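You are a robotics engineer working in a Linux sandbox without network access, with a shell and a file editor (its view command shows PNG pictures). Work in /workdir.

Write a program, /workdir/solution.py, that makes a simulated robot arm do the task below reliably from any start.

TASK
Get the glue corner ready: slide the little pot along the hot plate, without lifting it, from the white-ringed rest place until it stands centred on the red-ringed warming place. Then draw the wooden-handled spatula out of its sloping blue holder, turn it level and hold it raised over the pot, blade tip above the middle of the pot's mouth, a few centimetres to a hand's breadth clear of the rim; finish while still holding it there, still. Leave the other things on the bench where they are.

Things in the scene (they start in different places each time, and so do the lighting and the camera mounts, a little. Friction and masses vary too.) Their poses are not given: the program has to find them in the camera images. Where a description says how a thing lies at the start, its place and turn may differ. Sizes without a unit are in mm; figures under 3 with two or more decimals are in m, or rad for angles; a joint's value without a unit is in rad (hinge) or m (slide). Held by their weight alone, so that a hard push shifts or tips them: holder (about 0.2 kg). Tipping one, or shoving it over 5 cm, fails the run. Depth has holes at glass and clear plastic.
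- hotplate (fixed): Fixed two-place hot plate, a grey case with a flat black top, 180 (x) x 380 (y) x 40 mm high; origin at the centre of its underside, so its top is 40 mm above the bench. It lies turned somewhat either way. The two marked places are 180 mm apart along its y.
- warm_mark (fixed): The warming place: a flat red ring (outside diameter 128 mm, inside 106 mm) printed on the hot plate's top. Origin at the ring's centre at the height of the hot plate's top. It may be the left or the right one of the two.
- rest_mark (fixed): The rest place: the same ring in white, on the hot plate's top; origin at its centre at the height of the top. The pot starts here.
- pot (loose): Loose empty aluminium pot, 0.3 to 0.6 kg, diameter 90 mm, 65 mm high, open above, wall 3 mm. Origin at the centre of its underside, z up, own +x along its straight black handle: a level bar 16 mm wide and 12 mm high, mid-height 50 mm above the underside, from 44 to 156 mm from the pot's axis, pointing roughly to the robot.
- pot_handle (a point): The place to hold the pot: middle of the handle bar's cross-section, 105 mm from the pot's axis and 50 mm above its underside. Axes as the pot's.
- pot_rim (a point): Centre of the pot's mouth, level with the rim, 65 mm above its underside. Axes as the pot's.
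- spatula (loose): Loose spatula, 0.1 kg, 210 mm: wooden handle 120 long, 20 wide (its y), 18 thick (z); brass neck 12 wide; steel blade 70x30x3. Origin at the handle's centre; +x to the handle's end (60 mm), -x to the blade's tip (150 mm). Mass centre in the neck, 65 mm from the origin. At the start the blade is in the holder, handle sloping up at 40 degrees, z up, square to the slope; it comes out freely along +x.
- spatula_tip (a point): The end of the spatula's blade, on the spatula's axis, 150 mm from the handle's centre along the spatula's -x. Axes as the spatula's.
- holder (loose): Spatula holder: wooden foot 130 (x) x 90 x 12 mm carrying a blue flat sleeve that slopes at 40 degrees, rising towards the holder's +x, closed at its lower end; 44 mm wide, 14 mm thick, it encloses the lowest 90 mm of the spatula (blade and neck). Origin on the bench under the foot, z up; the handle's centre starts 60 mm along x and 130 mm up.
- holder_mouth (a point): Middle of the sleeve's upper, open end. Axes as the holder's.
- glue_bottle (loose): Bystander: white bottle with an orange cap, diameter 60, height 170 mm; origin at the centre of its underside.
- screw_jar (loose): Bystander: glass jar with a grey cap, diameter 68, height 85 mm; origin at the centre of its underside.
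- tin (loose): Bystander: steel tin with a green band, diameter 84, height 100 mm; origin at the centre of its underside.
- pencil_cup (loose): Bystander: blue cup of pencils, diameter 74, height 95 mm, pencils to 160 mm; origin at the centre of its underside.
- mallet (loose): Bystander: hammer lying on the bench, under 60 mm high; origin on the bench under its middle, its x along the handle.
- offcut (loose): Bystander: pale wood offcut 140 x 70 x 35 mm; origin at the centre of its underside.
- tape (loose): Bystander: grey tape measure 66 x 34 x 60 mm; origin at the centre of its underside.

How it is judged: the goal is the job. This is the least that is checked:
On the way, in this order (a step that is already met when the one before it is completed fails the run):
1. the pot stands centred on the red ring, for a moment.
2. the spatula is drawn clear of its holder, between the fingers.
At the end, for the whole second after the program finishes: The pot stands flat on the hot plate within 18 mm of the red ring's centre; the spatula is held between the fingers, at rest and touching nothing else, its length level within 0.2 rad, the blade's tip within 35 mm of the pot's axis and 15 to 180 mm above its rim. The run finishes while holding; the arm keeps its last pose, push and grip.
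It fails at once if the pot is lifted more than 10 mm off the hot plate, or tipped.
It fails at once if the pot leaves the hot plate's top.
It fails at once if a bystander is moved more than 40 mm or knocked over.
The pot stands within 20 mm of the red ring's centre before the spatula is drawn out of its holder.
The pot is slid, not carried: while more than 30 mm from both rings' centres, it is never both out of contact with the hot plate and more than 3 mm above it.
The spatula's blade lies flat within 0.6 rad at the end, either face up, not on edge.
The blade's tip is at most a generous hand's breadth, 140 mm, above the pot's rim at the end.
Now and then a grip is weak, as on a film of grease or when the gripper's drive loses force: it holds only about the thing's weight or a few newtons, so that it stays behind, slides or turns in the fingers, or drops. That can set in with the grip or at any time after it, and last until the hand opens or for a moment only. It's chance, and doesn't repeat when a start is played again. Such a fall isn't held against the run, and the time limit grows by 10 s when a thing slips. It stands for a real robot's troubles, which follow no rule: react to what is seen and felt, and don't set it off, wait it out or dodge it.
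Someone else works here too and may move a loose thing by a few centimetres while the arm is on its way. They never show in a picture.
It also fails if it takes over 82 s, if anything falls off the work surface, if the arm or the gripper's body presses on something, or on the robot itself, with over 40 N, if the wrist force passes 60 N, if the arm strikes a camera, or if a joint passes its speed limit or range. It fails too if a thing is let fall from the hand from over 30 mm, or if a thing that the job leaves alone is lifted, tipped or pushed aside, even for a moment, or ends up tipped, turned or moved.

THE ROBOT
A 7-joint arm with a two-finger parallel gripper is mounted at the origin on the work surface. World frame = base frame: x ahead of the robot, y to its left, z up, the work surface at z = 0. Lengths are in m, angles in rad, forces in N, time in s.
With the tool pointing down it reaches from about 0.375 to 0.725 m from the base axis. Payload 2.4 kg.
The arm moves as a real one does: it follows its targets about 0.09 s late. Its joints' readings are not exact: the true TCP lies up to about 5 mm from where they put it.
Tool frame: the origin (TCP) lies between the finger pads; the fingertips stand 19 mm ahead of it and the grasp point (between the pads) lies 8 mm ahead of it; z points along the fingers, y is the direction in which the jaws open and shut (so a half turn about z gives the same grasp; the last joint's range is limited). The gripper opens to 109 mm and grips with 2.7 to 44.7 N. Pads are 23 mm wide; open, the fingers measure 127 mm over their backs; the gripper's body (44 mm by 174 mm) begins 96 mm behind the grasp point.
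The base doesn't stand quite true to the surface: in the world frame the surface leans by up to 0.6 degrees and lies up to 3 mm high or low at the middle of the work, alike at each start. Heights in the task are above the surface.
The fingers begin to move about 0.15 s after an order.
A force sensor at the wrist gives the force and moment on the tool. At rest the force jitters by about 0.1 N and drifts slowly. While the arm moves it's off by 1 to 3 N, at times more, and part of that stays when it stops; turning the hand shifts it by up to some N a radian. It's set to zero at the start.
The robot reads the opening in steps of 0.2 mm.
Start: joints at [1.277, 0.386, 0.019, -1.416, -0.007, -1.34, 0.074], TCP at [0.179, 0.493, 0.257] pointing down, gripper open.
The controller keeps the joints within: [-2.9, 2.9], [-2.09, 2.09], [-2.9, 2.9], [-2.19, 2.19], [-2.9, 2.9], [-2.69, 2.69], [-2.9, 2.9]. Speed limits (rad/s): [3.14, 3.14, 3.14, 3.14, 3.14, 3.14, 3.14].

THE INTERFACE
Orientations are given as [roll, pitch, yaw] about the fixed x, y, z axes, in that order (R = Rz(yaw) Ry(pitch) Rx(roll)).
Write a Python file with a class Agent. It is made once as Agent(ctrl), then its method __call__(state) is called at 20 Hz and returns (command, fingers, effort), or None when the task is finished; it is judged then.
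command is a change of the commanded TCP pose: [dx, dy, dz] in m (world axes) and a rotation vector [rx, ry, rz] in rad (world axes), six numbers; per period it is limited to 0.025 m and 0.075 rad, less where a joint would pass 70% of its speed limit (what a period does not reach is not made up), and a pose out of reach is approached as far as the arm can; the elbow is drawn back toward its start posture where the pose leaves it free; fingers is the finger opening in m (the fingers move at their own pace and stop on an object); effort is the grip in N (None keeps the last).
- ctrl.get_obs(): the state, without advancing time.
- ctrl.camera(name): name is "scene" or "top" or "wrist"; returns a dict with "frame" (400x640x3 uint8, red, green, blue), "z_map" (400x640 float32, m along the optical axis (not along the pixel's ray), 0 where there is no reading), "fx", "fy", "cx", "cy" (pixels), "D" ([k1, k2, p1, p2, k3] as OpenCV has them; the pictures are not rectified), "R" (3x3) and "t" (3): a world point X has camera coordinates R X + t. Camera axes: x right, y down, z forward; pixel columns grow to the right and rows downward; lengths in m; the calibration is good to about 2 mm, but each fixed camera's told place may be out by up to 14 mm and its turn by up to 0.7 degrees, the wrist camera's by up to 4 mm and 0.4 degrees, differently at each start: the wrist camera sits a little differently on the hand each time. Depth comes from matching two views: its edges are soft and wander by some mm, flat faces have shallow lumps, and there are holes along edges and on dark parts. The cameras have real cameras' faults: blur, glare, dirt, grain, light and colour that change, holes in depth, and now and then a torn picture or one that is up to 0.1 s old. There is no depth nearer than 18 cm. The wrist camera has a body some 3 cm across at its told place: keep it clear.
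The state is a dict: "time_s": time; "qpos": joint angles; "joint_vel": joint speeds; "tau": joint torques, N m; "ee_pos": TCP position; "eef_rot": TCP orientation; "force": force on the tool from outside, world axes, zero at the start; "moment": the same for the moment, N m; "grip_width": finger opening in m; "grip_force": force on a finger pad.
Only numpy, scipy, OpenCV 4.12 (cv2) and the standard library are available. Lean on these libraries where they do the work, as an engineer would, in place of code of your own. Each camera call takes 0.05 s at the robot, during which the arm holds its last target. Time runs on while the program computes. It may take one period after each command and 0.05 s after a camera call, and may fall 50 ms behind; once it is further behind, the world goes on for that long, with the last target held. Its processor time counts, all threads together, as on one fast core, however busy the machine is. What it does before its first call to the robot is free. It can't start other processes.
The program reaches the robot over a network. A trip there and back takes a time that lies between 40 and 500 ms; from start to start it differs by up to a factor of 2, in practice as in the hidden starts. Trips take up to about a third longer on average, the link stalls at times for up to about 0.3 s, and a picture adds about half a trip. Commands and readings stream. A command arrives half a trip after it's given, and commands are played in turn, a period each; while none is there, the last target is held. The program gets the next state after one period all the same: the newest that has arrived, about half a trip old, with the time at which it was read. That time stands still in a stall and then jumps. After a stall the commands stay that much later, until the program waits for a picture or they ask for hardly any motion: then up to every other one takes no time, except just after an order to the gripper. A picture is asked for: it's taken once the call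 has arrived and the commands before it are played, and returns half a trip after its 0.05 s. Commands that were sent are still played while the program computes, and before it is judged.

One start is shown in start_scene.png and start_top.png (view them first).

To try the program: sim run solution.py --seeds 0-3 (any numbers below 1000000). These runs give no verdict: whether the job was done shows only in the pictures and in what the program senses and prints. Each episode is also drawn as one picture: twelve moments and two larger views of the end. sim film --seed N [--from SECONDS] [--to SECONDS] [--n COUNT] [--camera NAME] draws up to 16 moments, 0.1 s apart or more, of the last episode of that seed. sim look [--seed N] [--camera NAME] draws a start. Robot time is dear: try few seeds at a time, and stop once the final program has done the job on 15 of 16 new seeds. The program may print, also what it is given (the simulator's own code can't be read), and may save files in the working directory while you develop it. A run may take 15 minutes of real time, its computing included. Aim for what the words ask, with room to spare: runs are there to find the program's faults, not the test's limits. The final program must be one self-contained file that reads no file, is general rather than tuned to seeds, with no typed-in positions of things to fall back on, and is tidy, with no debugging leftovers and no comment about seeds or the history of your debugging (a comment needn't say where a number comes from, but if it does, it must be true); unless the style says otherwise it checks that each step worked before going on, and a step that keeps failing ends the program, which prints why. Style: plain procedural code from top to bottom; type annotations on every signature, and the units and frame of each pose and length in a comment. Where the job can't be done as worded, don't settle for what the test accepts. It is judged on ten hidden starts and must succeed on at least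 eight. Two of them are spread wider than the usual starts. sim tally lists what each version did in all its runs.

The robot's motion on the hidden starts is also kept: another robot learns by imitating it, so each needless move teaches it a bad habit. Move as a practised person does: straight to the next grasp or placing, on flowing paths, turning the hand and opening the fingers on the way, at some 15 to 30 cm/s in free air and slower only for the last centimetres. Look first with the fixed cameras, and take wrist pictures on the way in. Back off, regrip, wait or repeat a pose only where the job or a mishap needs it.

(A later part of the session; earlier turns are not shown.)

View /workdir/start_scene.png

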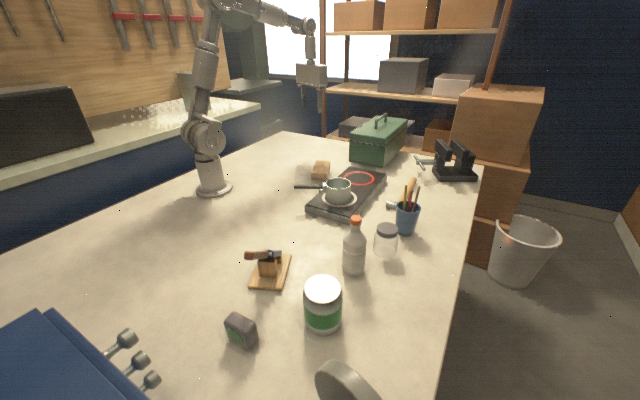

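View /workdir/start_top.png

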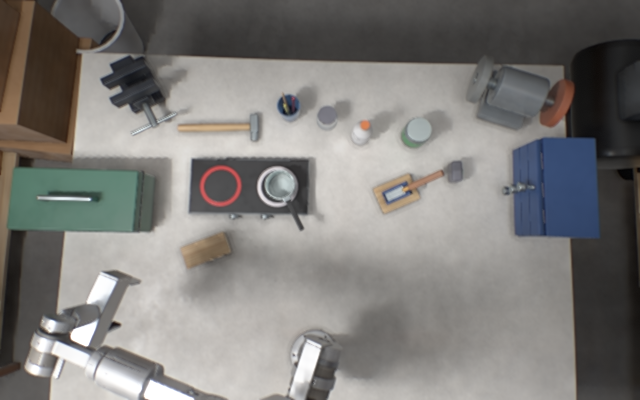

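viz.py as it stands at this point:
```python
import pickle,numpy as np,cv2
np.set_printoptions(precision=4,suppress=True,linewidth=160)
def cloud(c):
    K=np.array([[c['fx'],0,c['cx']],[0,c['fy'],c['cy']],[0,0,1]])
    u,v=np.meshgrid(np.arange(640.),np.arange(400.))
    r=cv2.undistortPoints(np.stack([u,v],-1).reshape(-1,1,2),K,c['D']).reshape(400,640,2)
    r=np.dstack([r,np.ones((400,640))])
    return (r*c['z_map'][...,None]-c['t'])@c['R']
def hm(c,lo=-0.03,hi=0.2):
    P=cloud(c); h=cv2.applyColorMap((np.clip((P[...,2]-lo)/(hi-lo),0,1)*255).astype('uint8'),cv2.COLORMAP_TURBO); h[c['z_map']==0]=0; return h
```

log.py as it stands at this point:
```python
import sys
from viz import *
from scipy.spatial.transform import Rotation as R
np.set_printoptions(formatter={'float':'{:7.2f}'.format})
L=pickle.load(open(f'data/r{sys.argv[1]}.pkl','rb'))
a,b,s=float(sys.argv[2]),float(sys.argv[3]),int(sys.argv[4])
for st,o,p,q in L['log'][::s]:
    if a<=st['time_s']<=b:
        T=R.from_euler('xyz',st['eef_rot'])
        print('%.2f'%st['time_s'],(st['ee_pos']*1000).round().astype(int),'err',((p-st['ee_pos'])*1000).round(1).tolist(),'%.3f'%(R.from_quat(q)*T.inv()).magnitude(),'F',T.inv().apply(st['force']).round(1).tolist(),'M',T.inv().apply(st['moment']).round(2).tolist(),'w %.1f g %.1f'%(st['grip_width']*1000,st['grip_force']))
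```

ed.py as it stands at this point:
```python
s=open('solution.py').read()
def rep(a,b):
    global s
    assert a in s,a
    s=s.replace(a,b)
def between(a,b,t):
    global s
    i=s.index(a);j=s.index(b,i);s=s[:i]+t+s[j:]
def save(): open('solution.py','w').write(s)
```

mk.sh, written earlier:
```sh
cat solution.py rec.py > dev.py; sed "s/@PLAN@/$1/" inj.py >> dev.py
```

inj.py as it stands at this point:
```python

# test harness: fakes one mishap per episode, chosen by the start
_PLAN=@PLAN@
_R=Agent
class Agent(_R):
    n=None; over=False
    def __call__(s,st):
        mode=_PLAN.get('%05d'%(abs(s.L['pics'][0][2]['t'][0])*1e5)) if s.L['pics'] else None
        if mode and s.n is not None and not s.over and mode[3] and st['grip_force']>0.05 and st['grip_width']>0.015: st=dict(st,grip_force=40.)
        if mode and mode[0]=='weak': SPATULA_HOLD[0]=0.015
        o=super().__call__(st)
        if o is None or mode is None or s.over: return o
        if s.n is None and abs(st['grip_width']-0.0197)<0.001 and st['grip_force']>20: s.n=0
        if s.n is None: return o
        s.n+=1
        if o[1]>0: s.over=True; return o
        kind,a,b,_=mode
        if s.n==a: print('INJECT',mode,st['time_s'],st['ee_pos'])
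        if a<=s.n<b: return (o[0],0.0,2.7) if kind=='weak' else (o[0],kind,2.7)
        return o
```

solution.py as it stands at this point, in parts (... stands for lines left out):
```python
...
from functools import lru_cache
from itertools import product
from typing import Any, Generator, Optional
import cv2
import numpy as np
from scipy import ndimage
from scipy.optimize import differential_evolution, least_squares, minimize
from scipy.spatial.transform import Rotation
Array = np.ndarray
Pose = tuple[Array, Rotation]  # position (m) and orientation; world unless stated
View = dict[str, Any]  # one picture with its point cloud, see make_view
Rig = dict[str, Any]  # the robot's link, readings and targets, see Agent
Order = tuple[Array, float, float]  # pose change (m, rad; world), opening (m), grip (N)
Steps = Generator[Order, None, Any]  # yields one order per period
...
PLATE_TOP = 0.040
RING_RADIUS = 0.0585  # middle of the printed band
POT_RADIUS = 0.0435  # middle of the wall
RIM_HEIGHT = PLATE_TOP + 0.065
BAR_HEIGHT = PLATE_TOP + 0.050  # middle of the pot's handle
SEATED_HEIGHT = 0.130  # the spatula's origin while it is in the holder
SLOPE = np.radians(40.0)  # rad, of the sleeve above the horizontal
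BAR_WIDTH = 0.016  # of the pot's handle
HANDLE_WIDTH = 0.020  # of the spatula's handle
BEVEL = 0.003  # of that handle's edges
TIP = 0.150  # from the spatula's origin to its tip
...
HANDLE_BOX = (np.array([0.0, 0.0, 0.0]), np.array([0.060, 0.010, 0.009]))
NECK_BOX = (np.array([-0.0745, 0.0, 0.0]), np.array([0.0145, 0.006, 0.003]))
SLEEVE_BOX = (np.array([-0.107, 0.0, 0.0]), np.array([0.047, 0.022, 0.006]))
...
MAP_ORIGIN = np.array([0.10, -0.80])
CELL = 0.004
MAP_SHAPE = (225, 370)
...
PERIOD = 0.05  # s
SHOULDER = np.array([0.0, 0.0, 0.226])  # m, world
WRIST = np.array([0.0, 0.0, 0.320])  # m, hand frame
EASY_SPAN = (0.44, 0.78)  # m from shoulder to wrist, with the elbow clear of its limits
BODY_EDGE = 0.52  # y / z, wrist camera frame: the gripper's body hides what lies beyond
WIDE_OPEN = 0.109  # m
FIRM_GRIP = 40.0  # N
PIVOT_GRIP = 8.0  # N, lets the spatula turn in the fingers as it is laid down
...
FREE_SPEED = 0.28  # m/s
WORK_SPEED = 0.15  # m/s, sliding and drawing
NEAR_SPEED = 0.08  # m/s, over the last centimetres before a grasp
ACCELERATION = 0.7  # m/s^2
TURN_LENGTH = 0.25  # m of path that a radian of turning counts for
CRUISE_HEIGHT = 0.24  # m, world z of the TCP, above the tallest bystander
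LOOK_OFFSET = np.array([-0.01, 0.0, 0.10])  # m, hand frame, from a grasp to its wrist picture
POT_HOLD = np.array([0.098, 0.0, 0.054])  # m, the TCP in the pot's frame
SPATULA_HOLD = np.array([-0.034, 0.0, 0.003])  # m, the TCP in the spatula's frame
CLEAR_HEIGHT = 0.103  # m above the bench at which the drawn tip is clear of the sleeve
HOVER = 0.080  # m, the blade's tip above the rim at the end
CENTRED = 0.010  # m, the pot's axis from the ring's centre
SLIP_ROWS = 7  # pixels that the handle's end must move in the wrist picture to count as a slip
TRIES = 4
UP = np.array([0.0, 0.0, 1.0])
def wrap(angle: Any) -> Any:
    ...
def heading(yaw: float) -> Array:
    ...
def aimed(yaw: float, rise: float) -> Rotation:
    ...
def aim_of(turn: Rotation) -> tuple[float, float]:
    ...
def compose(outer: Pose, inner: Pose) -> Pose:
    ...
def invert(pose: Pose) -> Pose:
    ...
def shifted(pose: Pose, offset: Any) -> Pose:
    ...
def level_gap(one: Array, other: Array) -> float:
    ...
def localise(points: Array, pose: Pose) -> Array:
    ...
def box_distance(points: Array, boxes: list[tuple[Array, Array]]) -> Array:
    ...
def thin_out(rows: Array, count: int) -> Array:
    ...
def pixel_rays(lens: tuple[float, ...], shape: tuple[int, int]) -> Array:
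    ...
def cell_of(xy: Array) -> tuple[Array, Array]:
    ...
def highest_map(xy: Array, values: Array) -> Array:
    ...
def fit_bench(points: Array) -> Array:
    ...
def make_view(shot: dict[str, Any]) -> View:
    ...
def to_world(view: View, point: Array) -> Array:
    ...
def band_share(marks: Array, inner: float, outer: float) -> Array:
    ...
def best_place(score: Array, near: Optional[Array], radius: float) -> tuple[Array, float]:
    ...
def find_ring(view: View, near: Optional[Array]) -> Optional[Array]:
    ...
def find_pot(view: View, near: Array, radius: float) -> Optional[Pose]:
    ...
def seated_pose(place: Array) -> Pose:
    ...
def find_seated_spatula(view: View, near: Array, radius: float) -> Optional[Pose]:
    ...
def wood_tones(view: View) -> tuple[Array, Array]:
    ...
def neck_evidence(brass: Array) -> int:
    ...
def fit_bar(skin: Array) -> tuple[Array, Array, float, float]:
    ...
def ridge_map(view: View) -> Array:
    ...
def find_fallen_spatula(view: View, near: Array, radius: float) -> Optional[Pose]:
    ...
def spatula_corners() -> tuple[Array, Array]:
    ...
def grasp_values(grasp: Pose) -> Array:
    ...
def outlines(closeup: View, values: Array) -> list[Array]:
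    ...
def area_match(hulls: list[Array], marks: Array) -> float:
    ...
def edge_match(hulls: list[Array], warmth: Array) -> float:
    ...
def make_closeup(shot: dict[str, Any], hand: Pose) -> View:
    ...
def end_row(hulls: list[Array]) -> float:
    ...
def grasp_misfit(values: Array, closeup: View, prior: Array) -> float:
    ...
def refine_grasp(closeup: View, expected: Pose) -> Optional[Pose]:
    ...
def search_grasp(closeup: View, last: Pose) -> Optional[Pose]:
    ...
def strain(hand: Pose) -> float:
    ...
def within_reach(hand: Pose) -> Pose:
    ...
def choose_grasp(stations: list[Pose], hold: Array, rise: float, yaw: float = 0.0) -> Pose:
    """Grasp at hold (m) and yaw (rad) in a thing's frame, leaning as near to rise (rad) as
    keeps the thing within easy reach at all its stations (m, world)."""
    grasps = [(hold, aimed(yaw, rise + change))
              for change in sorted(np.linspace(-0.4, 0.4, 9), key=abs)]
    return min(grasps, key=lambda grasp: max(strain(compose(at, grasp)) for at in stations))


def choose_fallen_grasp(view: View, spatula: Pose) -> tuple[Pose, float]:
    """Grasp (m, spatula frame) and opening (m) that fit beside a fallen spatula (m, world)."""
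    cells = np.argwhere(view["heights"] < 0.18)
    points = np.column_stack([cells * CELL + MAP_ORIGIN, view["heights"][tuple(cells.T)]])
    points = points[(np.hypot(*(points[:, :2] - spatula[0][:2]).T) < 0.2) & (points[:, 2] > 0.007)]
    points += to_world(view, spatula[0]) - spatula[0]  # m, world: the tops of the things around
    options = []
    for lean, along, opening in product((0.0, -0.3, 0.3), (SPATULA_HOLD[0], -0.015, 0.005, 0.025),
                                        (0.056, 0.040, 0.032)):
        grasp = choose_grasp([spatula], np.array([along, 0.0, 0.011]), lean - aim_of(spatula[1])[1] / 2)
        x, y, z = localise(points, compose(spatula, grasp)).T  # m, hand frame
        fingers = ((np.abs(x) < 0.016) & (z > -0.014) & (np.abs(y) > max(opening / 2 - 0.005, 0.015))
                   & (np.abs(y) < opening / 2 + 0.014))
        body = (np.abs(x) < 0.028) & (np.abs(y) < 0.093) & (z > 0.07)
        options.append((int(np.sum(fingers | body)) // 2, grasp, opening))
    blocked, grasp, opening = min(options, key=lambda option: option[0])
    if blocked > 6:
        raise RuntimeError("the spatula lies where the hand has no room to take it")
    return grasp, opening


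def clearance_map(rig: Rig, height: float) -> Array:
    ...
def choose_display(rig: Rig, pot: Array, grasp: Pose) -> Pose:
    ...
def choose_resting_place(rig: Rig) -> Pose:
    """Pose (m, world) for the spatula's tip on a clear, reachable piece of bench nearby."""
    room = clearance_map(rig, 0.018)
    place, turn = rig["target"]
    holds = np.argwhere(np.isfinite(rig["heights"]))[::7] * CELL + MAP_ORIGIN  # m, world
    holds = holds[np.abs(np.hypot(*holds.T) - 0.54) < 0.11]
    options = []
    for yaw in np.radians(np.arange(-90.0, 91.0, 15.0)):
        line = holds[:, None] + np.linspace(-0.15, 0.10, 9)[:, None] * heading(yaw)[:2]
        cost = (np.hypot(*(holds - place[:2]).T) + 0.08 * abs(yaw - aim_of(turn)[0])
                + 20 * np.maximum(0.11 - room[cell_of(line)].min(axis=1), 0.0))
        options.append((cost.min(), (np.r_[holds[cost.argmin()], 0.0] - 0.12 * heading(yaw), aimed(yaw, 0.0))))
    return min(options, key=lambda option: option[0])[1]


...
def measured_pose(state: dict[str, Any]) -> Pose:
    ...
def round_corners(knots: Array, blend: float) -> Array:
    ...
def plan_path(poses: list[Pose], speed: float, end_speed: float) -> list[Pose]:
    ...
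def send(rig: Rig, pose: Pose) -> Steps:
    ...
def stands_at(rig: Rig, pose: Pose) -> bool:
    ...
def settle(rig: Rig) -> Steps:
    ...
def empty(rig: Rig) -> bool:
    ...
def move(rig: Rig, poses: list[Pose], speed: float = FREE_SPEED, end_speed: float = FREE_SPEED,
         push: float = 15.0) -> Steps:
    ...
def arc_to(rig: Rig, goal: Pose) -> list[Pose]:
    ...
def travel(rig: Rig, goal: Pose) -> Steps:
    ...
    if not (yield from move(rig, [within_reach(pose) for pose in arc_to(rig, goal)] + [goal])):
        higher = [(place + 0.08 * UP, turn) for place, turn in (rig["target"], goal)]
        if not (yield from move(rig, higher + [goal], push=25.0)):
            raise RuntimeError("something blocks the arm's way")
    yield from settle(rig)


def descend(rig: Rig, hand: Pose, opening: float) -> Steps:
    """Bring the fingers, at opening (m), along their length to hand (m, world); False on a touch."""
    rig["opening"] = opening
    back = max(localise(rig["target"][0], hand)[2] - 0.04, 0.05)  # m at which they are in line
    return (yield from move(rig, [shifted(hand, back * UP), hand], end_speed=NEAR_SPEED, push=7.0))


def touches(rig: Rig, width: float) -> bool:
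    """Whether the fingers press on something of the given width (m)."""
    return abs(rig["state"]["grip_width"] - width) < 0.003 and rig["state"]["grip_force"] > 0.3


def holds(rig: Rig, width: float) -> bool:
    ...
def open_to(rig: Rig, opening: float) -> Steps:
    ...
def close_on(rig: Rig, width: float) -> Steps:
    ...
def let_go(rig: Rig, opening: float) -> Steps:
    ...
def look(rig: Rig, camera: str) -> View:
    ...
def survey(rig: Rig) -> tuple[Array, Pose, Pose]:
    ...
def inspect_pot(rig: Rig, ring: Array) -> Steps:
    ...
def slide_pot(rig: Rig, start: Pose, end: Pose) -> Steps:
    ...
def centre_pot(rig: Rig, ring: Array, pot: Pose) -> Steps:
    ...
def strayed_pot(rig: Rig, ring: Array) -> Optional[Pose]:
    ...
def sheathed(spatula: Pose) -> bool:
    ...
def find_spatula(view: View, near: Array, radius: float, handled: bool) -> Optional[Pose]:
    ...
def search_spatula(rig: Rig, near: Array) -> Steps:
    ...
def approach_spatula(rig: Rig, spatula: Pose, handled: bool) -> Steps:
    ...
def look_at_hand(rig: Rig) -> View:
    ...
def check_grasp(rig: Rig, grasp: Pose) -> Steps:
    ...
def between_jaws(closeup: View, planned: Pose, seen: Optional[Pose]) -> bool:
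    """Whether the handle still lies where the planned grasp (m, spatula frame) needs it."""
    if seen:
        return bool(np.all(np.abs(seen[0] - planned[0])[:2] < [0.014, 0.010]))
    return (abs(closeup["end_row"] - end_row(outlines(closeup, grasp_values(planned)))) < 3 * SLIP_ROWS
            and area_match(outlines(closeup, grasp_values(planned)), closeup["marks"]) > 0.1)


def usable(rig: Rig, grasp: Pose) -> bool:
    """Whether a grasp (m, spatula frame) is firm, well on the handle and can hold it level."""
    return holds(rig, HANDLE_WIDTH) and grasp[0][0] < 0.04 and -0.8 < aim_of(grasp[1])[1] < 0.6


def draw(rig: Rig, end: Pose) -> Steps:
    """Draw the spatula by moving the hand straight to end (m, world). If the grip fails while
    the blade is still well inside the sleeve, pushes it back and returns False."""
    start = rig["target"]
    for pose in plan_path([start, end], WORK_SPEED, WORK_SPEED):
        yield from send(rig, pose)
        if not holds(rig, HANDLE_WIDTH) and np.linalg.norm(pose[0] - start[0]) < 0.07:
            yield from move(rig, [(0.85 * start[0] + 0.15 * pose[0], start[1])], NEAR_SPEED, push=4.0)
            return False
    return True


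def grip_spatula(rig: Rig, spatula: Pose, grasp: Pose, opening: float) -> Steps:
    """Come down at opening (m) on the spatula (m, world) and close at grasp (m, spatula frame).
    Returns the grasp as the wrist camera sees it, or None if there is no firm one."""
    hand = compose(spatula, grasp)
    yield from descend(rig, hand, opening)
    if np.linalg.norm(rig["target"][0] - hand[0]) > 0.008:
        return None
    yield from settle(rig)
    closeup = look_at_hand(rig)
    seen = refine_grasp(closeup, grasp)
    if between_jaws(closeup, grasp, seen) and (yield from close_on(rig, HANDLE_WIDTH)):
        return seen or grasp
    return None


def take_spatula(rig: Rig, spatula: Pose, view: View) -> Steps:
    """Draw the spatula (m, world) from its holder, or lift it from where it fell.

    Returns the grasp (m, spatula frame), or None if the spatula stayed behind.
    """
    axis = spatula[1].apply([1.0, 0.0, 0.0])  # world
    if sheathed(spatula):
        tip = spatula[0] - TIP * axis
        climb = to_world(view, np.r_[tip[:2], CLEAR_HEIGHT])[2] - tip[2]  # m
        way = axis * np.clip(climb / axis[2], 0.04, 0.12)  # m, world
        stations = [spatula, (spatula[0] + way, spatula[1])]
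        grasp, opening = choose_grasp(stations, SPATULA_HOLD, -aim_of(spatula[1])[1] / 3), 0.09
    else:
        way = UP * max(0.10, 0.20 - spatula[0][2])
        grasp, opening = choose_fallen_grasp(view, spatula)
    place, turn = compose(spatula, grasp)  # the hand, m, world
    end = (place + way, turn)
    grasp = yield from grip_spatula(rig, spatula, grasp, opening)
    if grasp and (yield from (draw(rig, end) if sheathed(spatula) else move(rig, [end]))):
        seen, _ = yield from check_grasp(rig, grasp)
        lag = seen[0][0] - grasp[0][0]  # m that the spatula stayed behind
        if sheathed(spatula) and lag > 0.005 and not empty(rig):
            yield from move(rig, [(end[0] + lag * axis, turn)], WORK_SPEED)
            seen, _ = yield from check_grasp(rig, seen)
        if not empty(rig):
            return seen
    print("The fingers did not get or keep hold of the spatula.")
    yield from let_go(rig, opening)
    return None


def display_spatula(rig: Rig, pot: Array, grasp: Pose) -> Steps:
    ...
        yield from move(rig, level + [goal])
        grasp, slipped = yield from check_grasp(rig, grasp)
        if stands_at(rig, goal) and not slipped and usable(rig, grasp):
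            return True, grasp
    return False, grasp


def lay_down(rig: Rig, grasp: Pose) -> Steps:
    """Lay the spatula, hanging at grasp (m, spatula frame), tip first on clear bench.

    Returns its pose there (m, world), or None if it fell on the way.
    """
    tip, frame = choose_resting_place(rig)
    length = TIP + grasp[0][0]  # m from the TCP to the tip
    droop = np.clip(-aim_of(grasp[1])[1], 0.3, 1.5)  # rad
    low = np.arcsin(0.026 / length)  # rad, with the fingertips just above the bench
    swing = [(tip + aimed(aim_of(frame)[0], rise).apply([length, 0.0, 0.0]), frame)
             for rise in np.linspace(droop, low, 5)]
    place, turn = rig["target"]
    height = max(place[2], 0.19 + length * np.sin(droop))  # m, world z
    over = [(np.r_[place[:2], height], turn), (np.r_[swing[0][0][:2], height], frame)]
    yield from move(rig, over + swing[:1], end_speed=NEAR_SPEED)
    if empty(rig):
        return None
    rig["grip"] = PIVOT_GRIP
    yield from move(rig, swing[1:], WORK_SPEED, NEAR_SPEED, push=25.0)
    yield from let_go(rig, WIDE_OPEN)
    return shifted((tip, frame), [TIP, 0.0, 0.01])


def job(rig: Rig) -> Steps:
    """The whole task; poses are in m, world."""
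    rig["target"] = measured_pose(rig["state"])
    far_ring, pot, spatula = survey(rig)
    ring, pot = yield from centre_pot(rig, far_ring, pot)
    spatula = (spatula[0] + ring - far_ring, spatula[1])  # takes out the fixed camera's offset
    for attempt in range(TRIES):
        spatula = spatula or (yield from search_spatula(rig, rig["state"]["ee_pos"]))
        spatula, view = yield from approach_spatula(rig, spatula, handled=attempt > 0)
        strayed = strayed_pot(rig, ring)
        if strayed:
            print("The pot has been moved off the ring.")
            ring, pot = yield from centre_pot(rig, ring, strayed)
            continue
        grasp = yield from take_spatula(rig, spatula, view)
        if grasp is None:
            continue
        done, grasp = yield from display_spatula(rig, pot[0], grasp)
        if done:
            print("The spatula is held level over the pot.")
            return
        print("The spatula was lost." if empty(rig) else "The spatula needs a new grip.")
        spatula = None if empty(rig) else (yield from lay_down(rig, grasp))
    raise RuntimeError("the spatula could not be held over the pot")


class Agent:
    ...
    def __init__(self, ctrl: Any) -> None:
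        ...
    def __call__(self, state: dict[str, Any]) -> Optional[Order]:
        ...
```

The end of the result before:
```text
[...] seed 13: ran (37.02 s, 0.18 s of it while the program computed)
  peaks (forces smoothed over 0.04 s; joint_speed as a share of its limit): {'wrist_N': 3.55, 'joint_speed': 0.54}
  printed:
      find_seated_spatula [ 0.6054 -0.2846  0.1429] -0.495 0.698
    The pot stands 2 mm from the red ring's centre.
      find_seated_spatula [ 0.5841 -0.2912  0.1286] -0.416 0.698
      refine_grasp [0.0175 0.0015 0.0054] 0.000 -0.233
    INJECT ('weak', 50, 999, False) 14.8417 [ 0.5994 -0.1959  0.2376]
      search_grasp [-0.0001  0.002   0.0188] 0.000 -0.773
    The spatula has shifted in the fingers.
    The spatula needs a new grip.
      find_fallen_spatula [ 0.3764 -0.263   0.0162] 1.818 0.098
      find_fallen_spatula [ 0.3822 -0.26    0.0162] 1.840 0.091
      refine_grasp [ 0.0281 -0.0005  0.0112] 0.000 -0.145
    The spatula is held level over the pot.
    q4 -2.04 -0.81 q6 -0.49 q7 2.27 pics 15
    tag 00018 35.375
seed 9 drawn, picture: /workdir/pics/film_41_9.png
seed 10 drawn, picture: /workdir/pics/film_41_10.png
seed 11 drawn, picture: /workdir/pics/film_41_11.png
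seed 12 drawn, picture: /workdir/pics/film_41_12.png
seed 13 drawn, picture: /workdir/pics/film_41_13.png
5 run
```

```bash
cd /workdir; cp data/r02343.pkl keep/k02343.pkl; cp data/r00018.pkl keep/k00018.pkl; python3 - <<'E'
from viz import *
rows=[]
for t,ix in (('02343',[5,7,9,10,12,15]),('00018',[5,8,9,10,12,14]),('01401',[5,6,7,7,7,7])):
  L=pickle.load(open(f'data/r{t}.pkl','rb'))
  rows.append(np.hstack([L['pics'][i][2]['frame'][:340,170:450,::-1] for i in ix]))
  if t=='02343': rows.append(np.hstack([hm(L['pics'][i][2])[:340,170:450] for i in ix]))
cv2.imwrite('m.png',np.vstack(rows))
E
sim film --seed 10 --from 20.5 --to 26.9 --n 12 --camera wrist; sim film --seed 13 --from 15 --to 26 --n 16; python3 log.py 00018 16.5 25 6 | cut -c1-150
```

View /workdir/m.png

View /workdir/pics/part_2_10.png

View /workdir/pics/part_3_13.png

```text
picture: /workdir/pics/part_2_10.png
picture: /workdir/pics/part_3_13.png
16.99 [602 115 187] err [-1.0, 0.1, 8.2] 3.139 F [1.0, -1.8, 0.6] M [0.2, 0.33, -0.02] w 20.2 g 2.7
17.30 [600 116 208] err [-1.9, -4.3, 47.7] 3.133 F [0.4, -1.6, 1.5] M [0.0, 0.18, 0.05] w 20.1 g 2.7
17.60 [589 106 273] err [-32.3, -51.9, 19.2] 3.133 F [0.4, -2.9, 0.8] M [0.16, 0.14, 0.01] w 20.1 g 2.7
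17.90 [550  45 295] err [-42.5, -58.8, -0.1] 3.133 F [0.3, -0.0, 0.6] M [-0.02, 0.16, 0.03] w 20.1 g 2.7
18.20 [502 -20 296] err [-43.4, -61.7, -1.8] 3.137 F [1.2, -0.2, 1.5] M [-0.0, 0.1, 0.02] w 20.1 g 2.7
18.50 [463 -73 296] err [-53.9, -76.4, -5.1] 3.139 F [1.3, -1.4, 2.0] M [-0.01, 0.06, 0.03] w 20.1 g 2.7
18.80 [ 415 -143  292] err [-44.0, -60.3, -46.8] 3.140 F [0.9, -1.2, -1.5] M [-0.03, 0.01, 0.04] w 20.1 g 2.7
19.09 [ 375 -197  253] err [-10.0, -14.4, -88.0] 3.139 F [0.2, -0.5, -1.0] M [-0.08, 0.01, 0.05] w 20.1 g 2.7
19.40 [ 366 -210  172] err [-1.5, -2.1, -49.0] 3.140 F [-0.9, -1.5, 1.4] M [-0.0, -0.04, 0.04] w 20.1 g 2.7
19.70 [ 367 -210  127] err [-2.0, -1.9, -22.4] 3.140 F [0.2, -0.9, 0.0] M [0.0, -0.0, 0.02] w 20.1 g 2.7
19.99 [ 366 -211  107] err [1.6, -9.4, -13.0] 3.139 F [-0.5, -1.6, 0.2] M [0.0, -0.01, 0.03] w 20.1 g 2.7
20.30 [ 368 -217   94] err [5.2, -24.3, -37.9] 3.138 F [-1.0, -0.2, -0.2] M [-0.02, -0.03, 0.04] w 20.1 g 2.7
20.60 [ 373 -242   58] err [1.9, -6.8, -26.2] 3.140 F [0.5, -1.6, 0.8] M [0.05, 0.03, 0.02] w 20.1 g 2.7
20.90 [ 376 -250   34] err [-0.8, -1.2, -7.5] 3.140 F [-0.6, -1.0, 0.2] M [-0.01, 0.0, 0.03] w 20.1 g 2.7
21.20 [ 377 -251   26] err [-2.0, 0.3, -0.4] 3.142 F [0.3, -1.2, 0.0] M [-0.0, 0.02, 0.03] w 20.4 g 0.0
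21.50 [ 376 -250   26] err [-0.9, 0.7, 14.5] 3.138 F [-0.0, -1.2, -0.6] M [-0.01, -0.02, 0.03] w 60.0 g 0.0
21.80 [ 374 -249   33] err [-0.6, 5.4, 69.8] 3.135 F [-0.0, -1.4, -0.5] M [-0.0, -0.01, 0.04] w 103.8 g 0.0
22.10 [ 375 -246   69] err [-2.1, 5.1, 56.7] 3.139 F [0.8, -1.9, -0.3] M [0.01, -0.01, 0.03] w 108.8 g 0.0
22.39 [ 373 -240  120] err [-0.8, -0.7, 5.9] 3.138 F [-0.5, -1.0, -1.5] M [-0.0, -0.03, 0.04] w 108.8 g 0.0
22.70 [ 374 -240  126] err [0.1, -5.9, 22.1] 3.138 F [-0.1, -1.3, 0.3] M [0.0, -0.01, 0.03] w 108.8 g 0.0
23.00 [ 373 -242  131] err [3.8, -13.9, 70.8] 3.138 F [-0.6, -1.5, 0.9] M [0.01, -0.01, 0.04] w 108.8 g 0.0
23.30 [ 376 -253  179] err [1.5, -5.2, 31.2] 3.139 F [-0.1, -0.4, 0.5] M [-0.0, -0.01, 0.04] w 108.8 g 0.0
24.03 [ 378 -258  210] err [-0.9, -0.2, -0.2] 3.139 F [0.0, -0.7, 0.1] M [0.0, 0.0, 0.02] w 108.8 g 0.0
24.33 [ 379 -258  211] err [-1.6, 0.1, -1.0] 3.140 F [-0.3, -1.4, 0.2] M [-0.0, -0.01, 0.03] w 108.8 g 0.0
24.62 [ 379 -258  211] err [-2.0, 0.4, -1.3] 3.140 F [0.7, -1.0, 0.4] M [-0.0, -0.0, 0.03] w 108.8 g 0.0
24.93 [ 378 -257  211] err [-2.0, 0.4, -1.3] 3.141 F [-0.1, -1.6, -0.4] M [0.0, 0.0, 0.03] w 108.8 g 0.0
```

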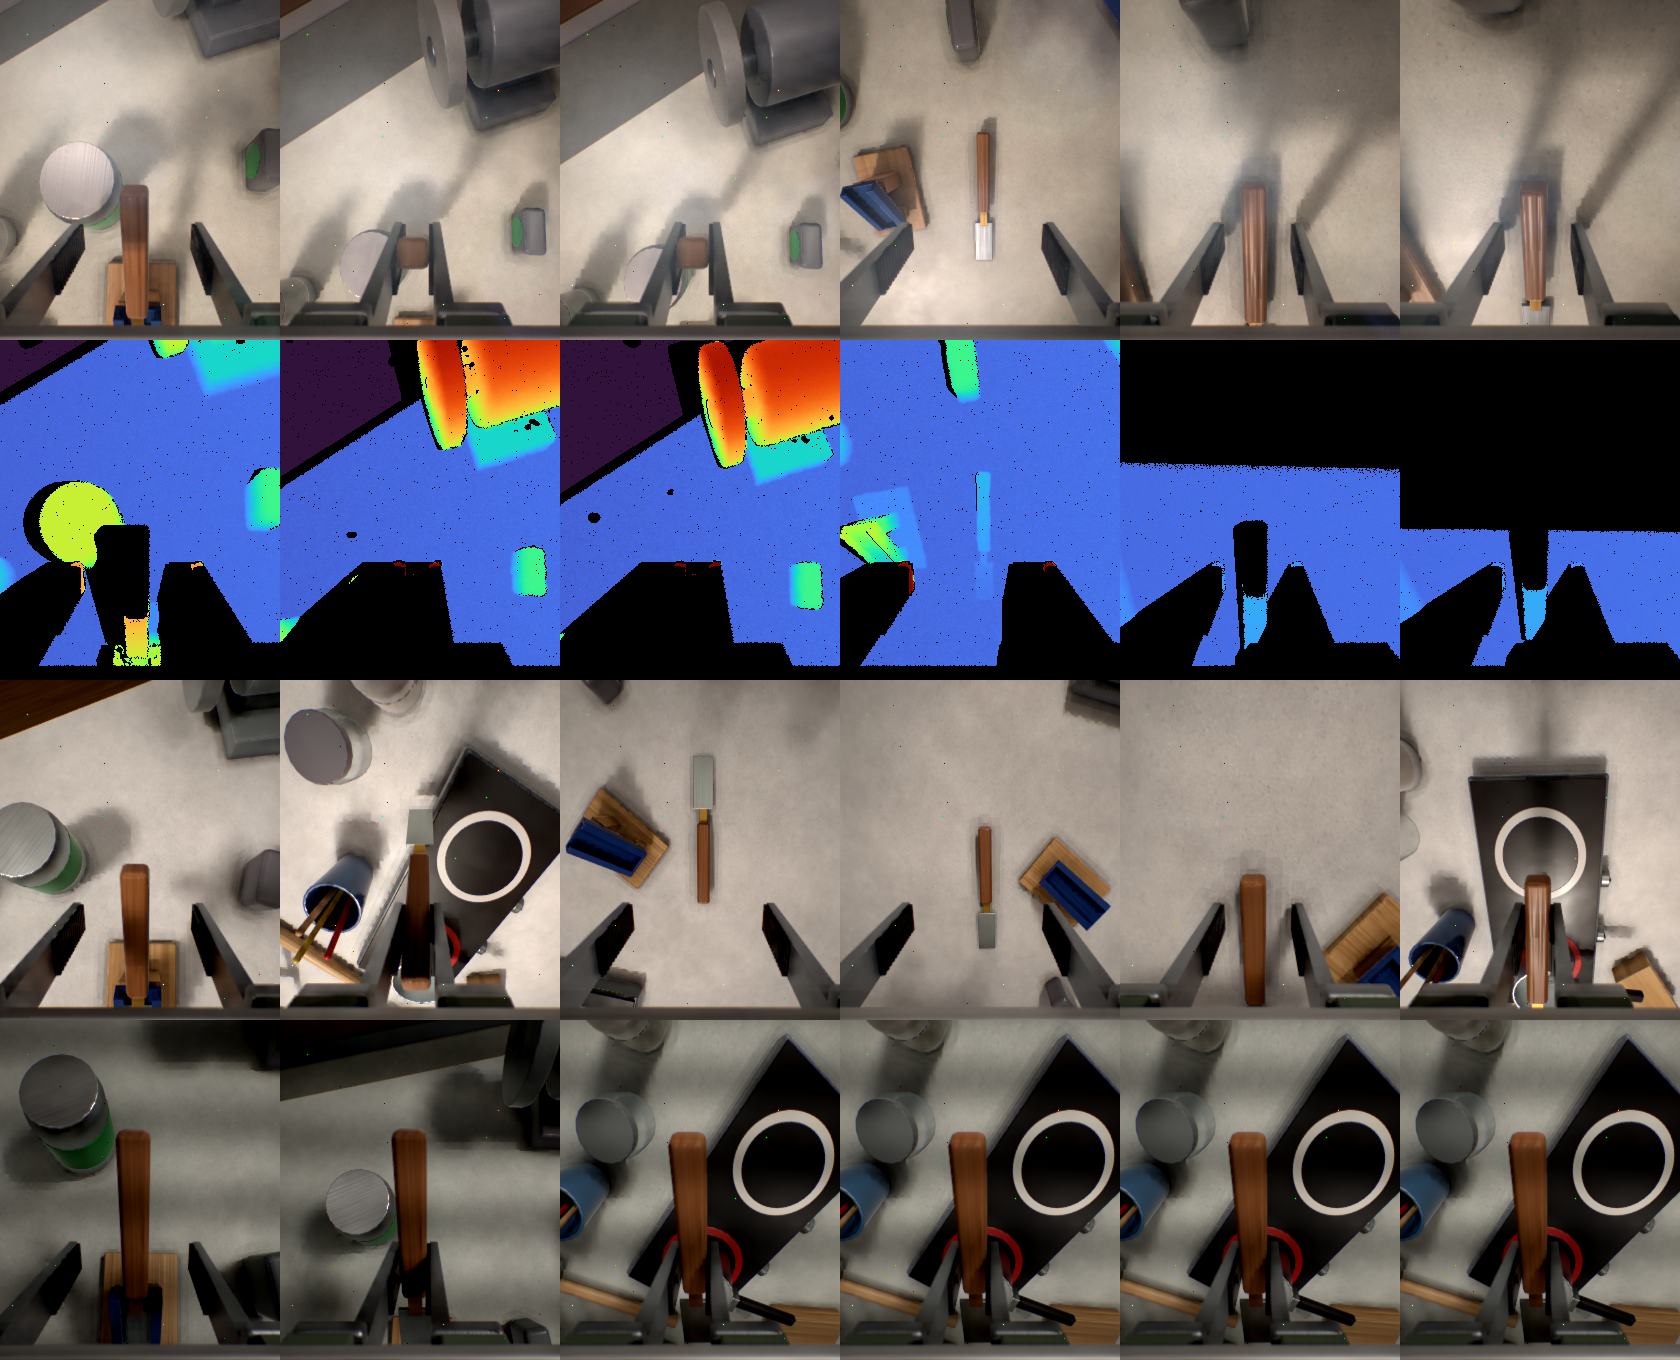

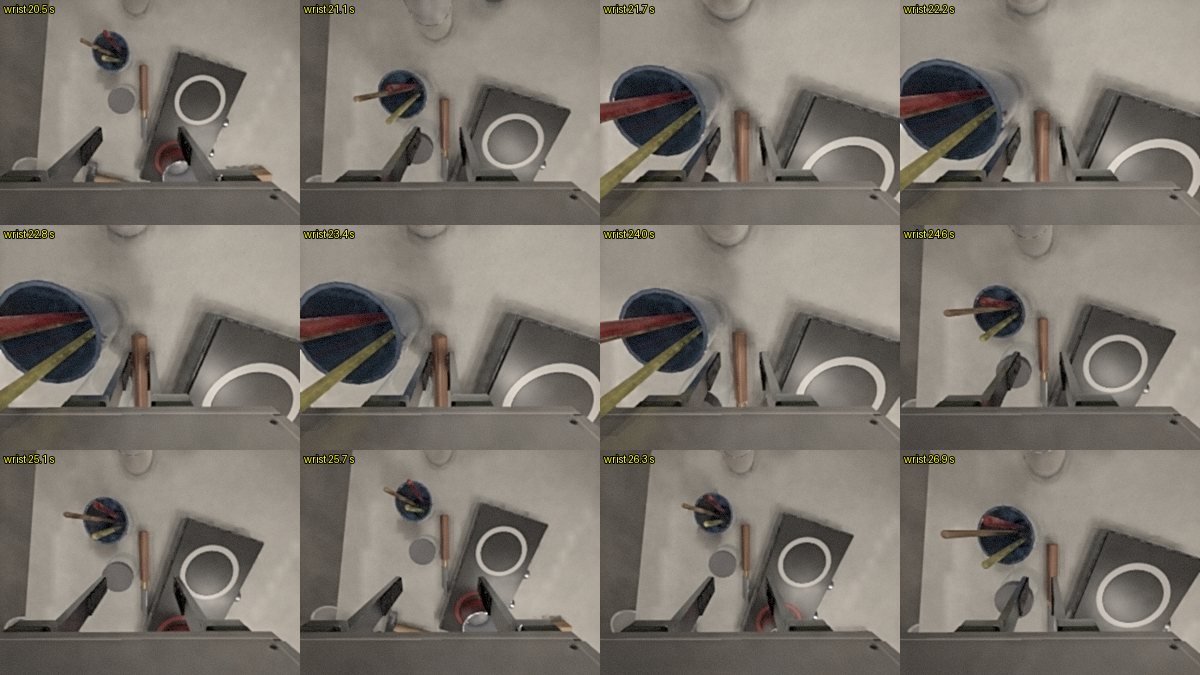

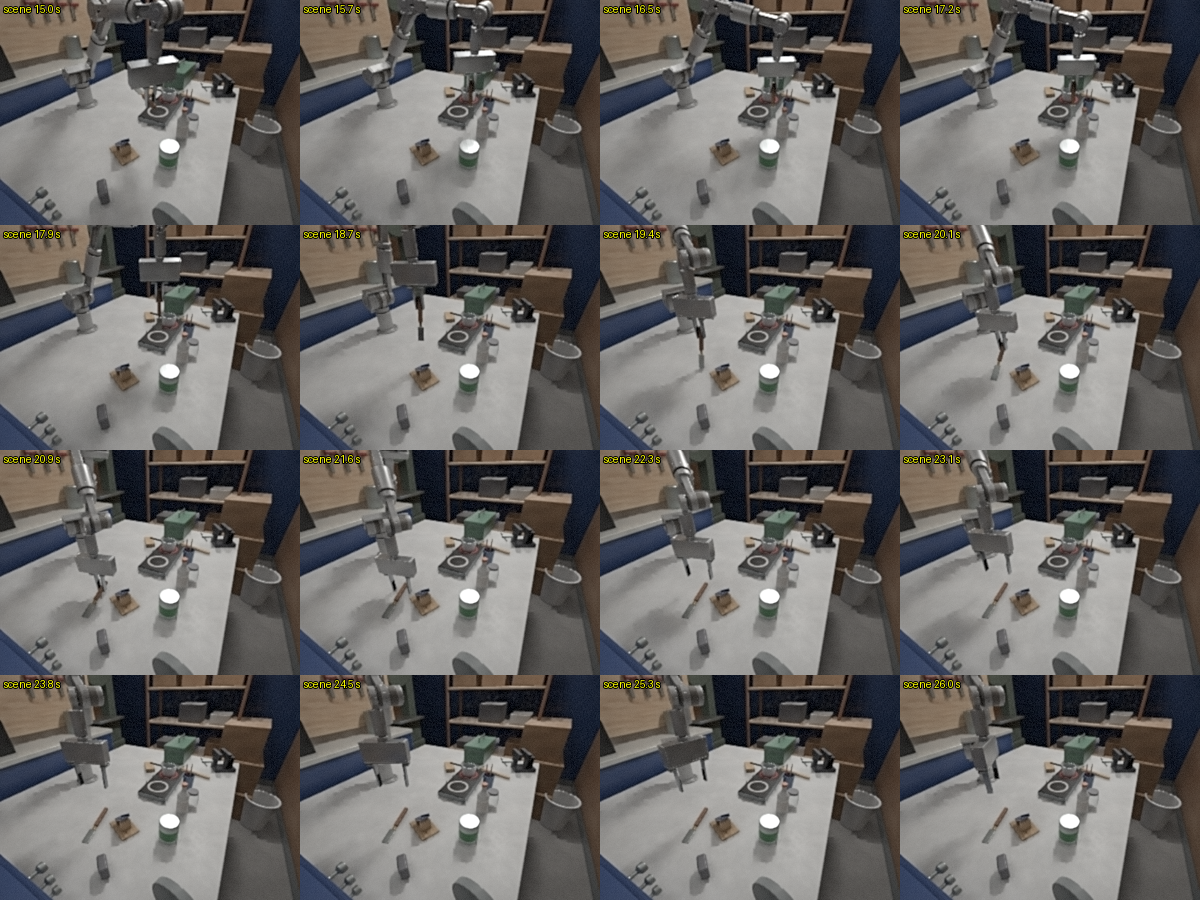

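```bash
cd /workdir; python3 - <<'E'
from ed import *
between("def descend","def touches",'''def descend(rig: Rig, hand: Pose, opening: float, speed: float = FREE_SPEED) -> Steps:
    """Bring the fingers, at opening (m), along their length to hand (m, world) at up to
    speed (m/s). Returns False if they touch something."""
    rig["opening"] = opening
    back = max(localise(rig["target"][0], hand)[2] - 0.03, 0.06)  # m at which they come into line
    line = [shifted(hand, height * UP) for height in (back, back - 0.04, 0.0)]
    return (yield from move(rig, line, speed, NEAR_SPEED, push=7.0))


''')
between("def grip_spatula","def take_spatula",'''def grip_spatula(rig: Rig, spatula: Pose, grasp: Pose, opening: float, handled: bool) -> Steps:
    """Come down at opening (m) on the spatula (m, world) and close at grasp (m, spatula frame).
    Returns the grasp as the wrist camera sees it, or None if there is no firm one."""
    hand = compose(spatula, grasp)
    yield from descend(rig, hand, opening, FREE_SPEED if sheathed(spatula) else NEAR_SPEED)
    if np.linalg.norm(rig["target"][0] - hand[0]) > 0.008:
        return None
    yield from settle(rig)
    closeup = look_at_hand(rig)
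    if not sheathed(spatula):  # what it lies on is also too near to give depth
        closeup["end_row"] = end_row(outlines(closeup, grasp_values(grasp)))
    seen = refine_grasp(closeup, grasp)
    in_place = handled or between_jaws(closeup, grasp, seen)
    if in_place and (yield from close_on(rig, HANDLE_WIDTH)):
        return seen or grasp
    return None


''')
rep("def take_spatula(rig: Rig, spatula: Pose, view: View)","def take_spatula(rig: Rig, spatula: Pose, view: View, handled: bool)")
rep("grip_spatula(rig, spatula, grasp, opening)","grip_spatula(rig, spatula, grasp, opening, handled)")
rep("take_spatula(rig, spatula, view)","take_spatula(rig, spatula, view, handled=attempt > 0)")
rep("def choose_fallen_grasp(view","def choose_fallen_grasp(rig: Rig, view");rep("= choose_fallen_grasp(view","= choose_fallen_grasp(rig, view")
rep('''    cells = np.argwhere(view["heights"] < 0.18)
    points = np.column_stack([cells * CELL + MAP_ORIGIN, view["heights"][tuple(cells.T)]])''','''    heights = np.where(np.isnan(view["heights"]) & (rig["heights"] > 0.07), rig["heights"], view["heights"])
    cells = np.argwhere(heights < 0.18)
    points = np.column_stack([cells * CELL + MAP_ORIGIN, heights[tuple(cells.T)]])''')
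between("def usable","def draw",'''def usable(rig: Rig, grasp: Pose) -> bool:
    """Whether a grasp (m, spatula frame) is firm, well on the handle, and can hold the blade flat."""
    on_edge = rig["state"]["grip_width"] < HANDLE_WIDTH - 0.0013  # the handle is thinner than wide
    return (holds(rig, HANDLE_WIDTH) and not on_edge
            and grasp[0][0] < 0.04 and abs(aim_of(grasp[1])[1]) < 0.7)


''')
between("def lay_down","def job",'''def lay_down(rig: Rig, grasp: Pose) -> Steps:
    """Lay the spatula, hanging at grasp (m, spatula frame), on clear bench with its tip trailing.

    Returns its pose there (m, world), or None if it fell on the way.
    """
    spot = choose_resting_place(rig)
    place, turn = rig["target"]
    # The TCP's way (m, the spot's frame), from a height at which the hanging blade clears all.
    over, *glide = (shifted(spot, [x, 0.0, z]) for x, z in
                    ((-0.14, 0.36), (-0.14, 0.23), (-0.03, 0.10), (0.0, 0.026)))
    rising = (np.r_[place[:2], over[0][2]], turn)
    yield from move(rig, [within_reach(pose) for pose in (rising, over, glide[0])])
    if empty(rig):
        return None
    rig["grip"] = PIVOT_GRIP
    yield from move(rig, glide[1:], WORK_SPEED, NEAR_SPEED, push=25.0)
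    yield from let_go(rig, WIDE_OPEN)
    return shifted(spot, [-grasp[0][0], 0.0, 0.012])


''')
rep("for the spatula's tip on a clear, reachable piece of bench nearby.","on a clear, reachable piece of bench nearby, to lay the handle on.")
rep("np.r_[holds[cost.argmin()], 0.0] - 0.12 * heading(yaw)","np.r_[holds[cost.argmin()], 0.0]")
rep("np.linspace(-0.15, 0.10, 9)","np.linspace(-0.18, 0.10, 9)")
rep("- 0.54) < 0.11]","- 0.56) < 0.09]")
rep('''        if sheathed(spatula) and lag > 0.005 and not empty(rig):''','''        swung_free = (seen[1] * grasp[1].inv()).magnitude() > 0.6
        if sheathed(spatula) and lag > 0.005 and not (swung_free or empty(rig)):''')
save()
r=open('inj.py').read().replace("SPATULA_HOLD[0]=0.015","SPATULA_HOLD[0]=-0.034 if s.over else 0.015")
open('inj.py','w').write(r)
E
sh mk.sh "{'02343':('weak',3,999,True),'00930':(0.026,66,76,False),'01427':(0.026,36,44,False)}"; (sim run dev.py --seeds 9; sim run dev.py --seeds 14-15) | grep -v "spatula None"; awk 'length>110' solution.py; wc -l solution.py
```

```text
seed 9: ran (22.94 s, 0.06 s of it while the program computed)
  peaks (forces smoothed over 0.04 s; joint_speed as a share of its limit): {'wrist_N': 3.16, 'joint_speed': 0.57}
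  printed:
      find_seated_spatula [ 0.5992 -0.2699  0.1347] -0.644 0.698
    The pot stands 4 mm from the red ring's centre.
      find_seated_spatula [ 0.5816 -0.2691  0.1286] -0.608 0.698
      refine_grasp [0.0178 0.0014 0.0045] 0.000 -0.233
    INJECT ('weak', 3, 999, True) 11.6667 [ 0.591  -0.2745  0.1408]
    The fingers did not get or keep hold of the spatula.
      find_seated_spatula [ 0.5821 -0.2717  0.1286] -0.617 0.698
      find_fallen_spatula [ 0.5817 -0.2684  0.1284] -0.628 0.654
      refine_grasp [-0.0286 -0.0025  0.0037] 0.000 -0.233
    The spatula is held level over the pot.
    q4 -1.88 -0.72 q6 -0.34 q7 1.17 pics 11
    tag 02343 21.35
seed 9 drawn, picture: /workdir/pics/film_42_9.png
1 run
seed 14: ran (26.28 s, 0.05 s of it while the program computed)
  peaks (forces smoothed over 0.04 s; joint_speed as a share of its limit): {'wrist_N': 2.57, 'joint_speed': 0.6}
  printed:
      find_seated_spatula [ 0.4923 -0.3005  0.138 ] -0.481 0.698
    The pot stands 4 mm from the red ring's centre.
      find_seated_spatula [ 0.4797 -0.3139  0.1261] -0.519 0.698
      refine_grasp [-0.0324  0.0022  0.0034] 0.000 -0.333
    INJECT (0.026, 66, 76, False) 15.0583 [ 0.6058 -0.0469  0.1835]
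    The spatula needs a new grip.
      find_fallen_spatula [ 0.6305 -0.1564  0.0175] -1.184 -0.167
      find_fallen_spatula [ 0.6328 -0.1562  0.0181] -1.185 -0.169
      refine_grasp [-0.0141  0.0004  0.0147] 0.000 0.085
    The spatula is held level over the pot.
    q4 -1.99 -0.78 q6 -0.43 q7 1.24 pics 14
    tag 00930 24.725
seed 15: ran (32.67 s, 0.07 s of it while the program computed)
  peaks (forces smoothed over 0.04 s; joint_speed as a share of its limit): {'wrist_N': 2.88, 'joint_speed': 0.58}
  printed:
      find_seated_spatula [ 0.6315 -0.2271  0.1356] -0.391 0.698
    The pot stands 2 mm from the red ring's centre.
      find_seated_spatula [ 0.6219 -0.2301  0.129 ] -0.430 0.698
      refine_grasp [-0.0323  0.0014  0.0044] 0.000 -0.233
    INJECT (0.026, 36, 44, False) 14.3083 [ 0.6563 -0.2371  0.1966]
    The spatula was lost.
      find_fallen_spatula [ 0.6642 -0.1191  0.0146] -0.785 0.092
      find_fallen_spatula [ 0.6653 -0.1182  0.0157] -0.766 0.091
      refine_grasp [0.025  0.0014 0.0111] 0.000 -0.046
    The fingers did not get or keep hold of the spatula.
      find_fallen_spatula [ 0.6638 -0.1159  0.0157] -0.758 0.093
      refine_grasp [0.0249 0.0004 0.011 ] 0.000 -0.047
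    The spatula is held level over the pot.
    q4 -2.01 -0.83 q6 -0.37 q7 1.02 pics 16
    tag 01427 31.125
seed 14 drawn, picture: /workdir/pics/film_44_14.png
seed 15 drawn, picture: /workdir/pics/film_44_15.png
2 run
1041 solution.py
```

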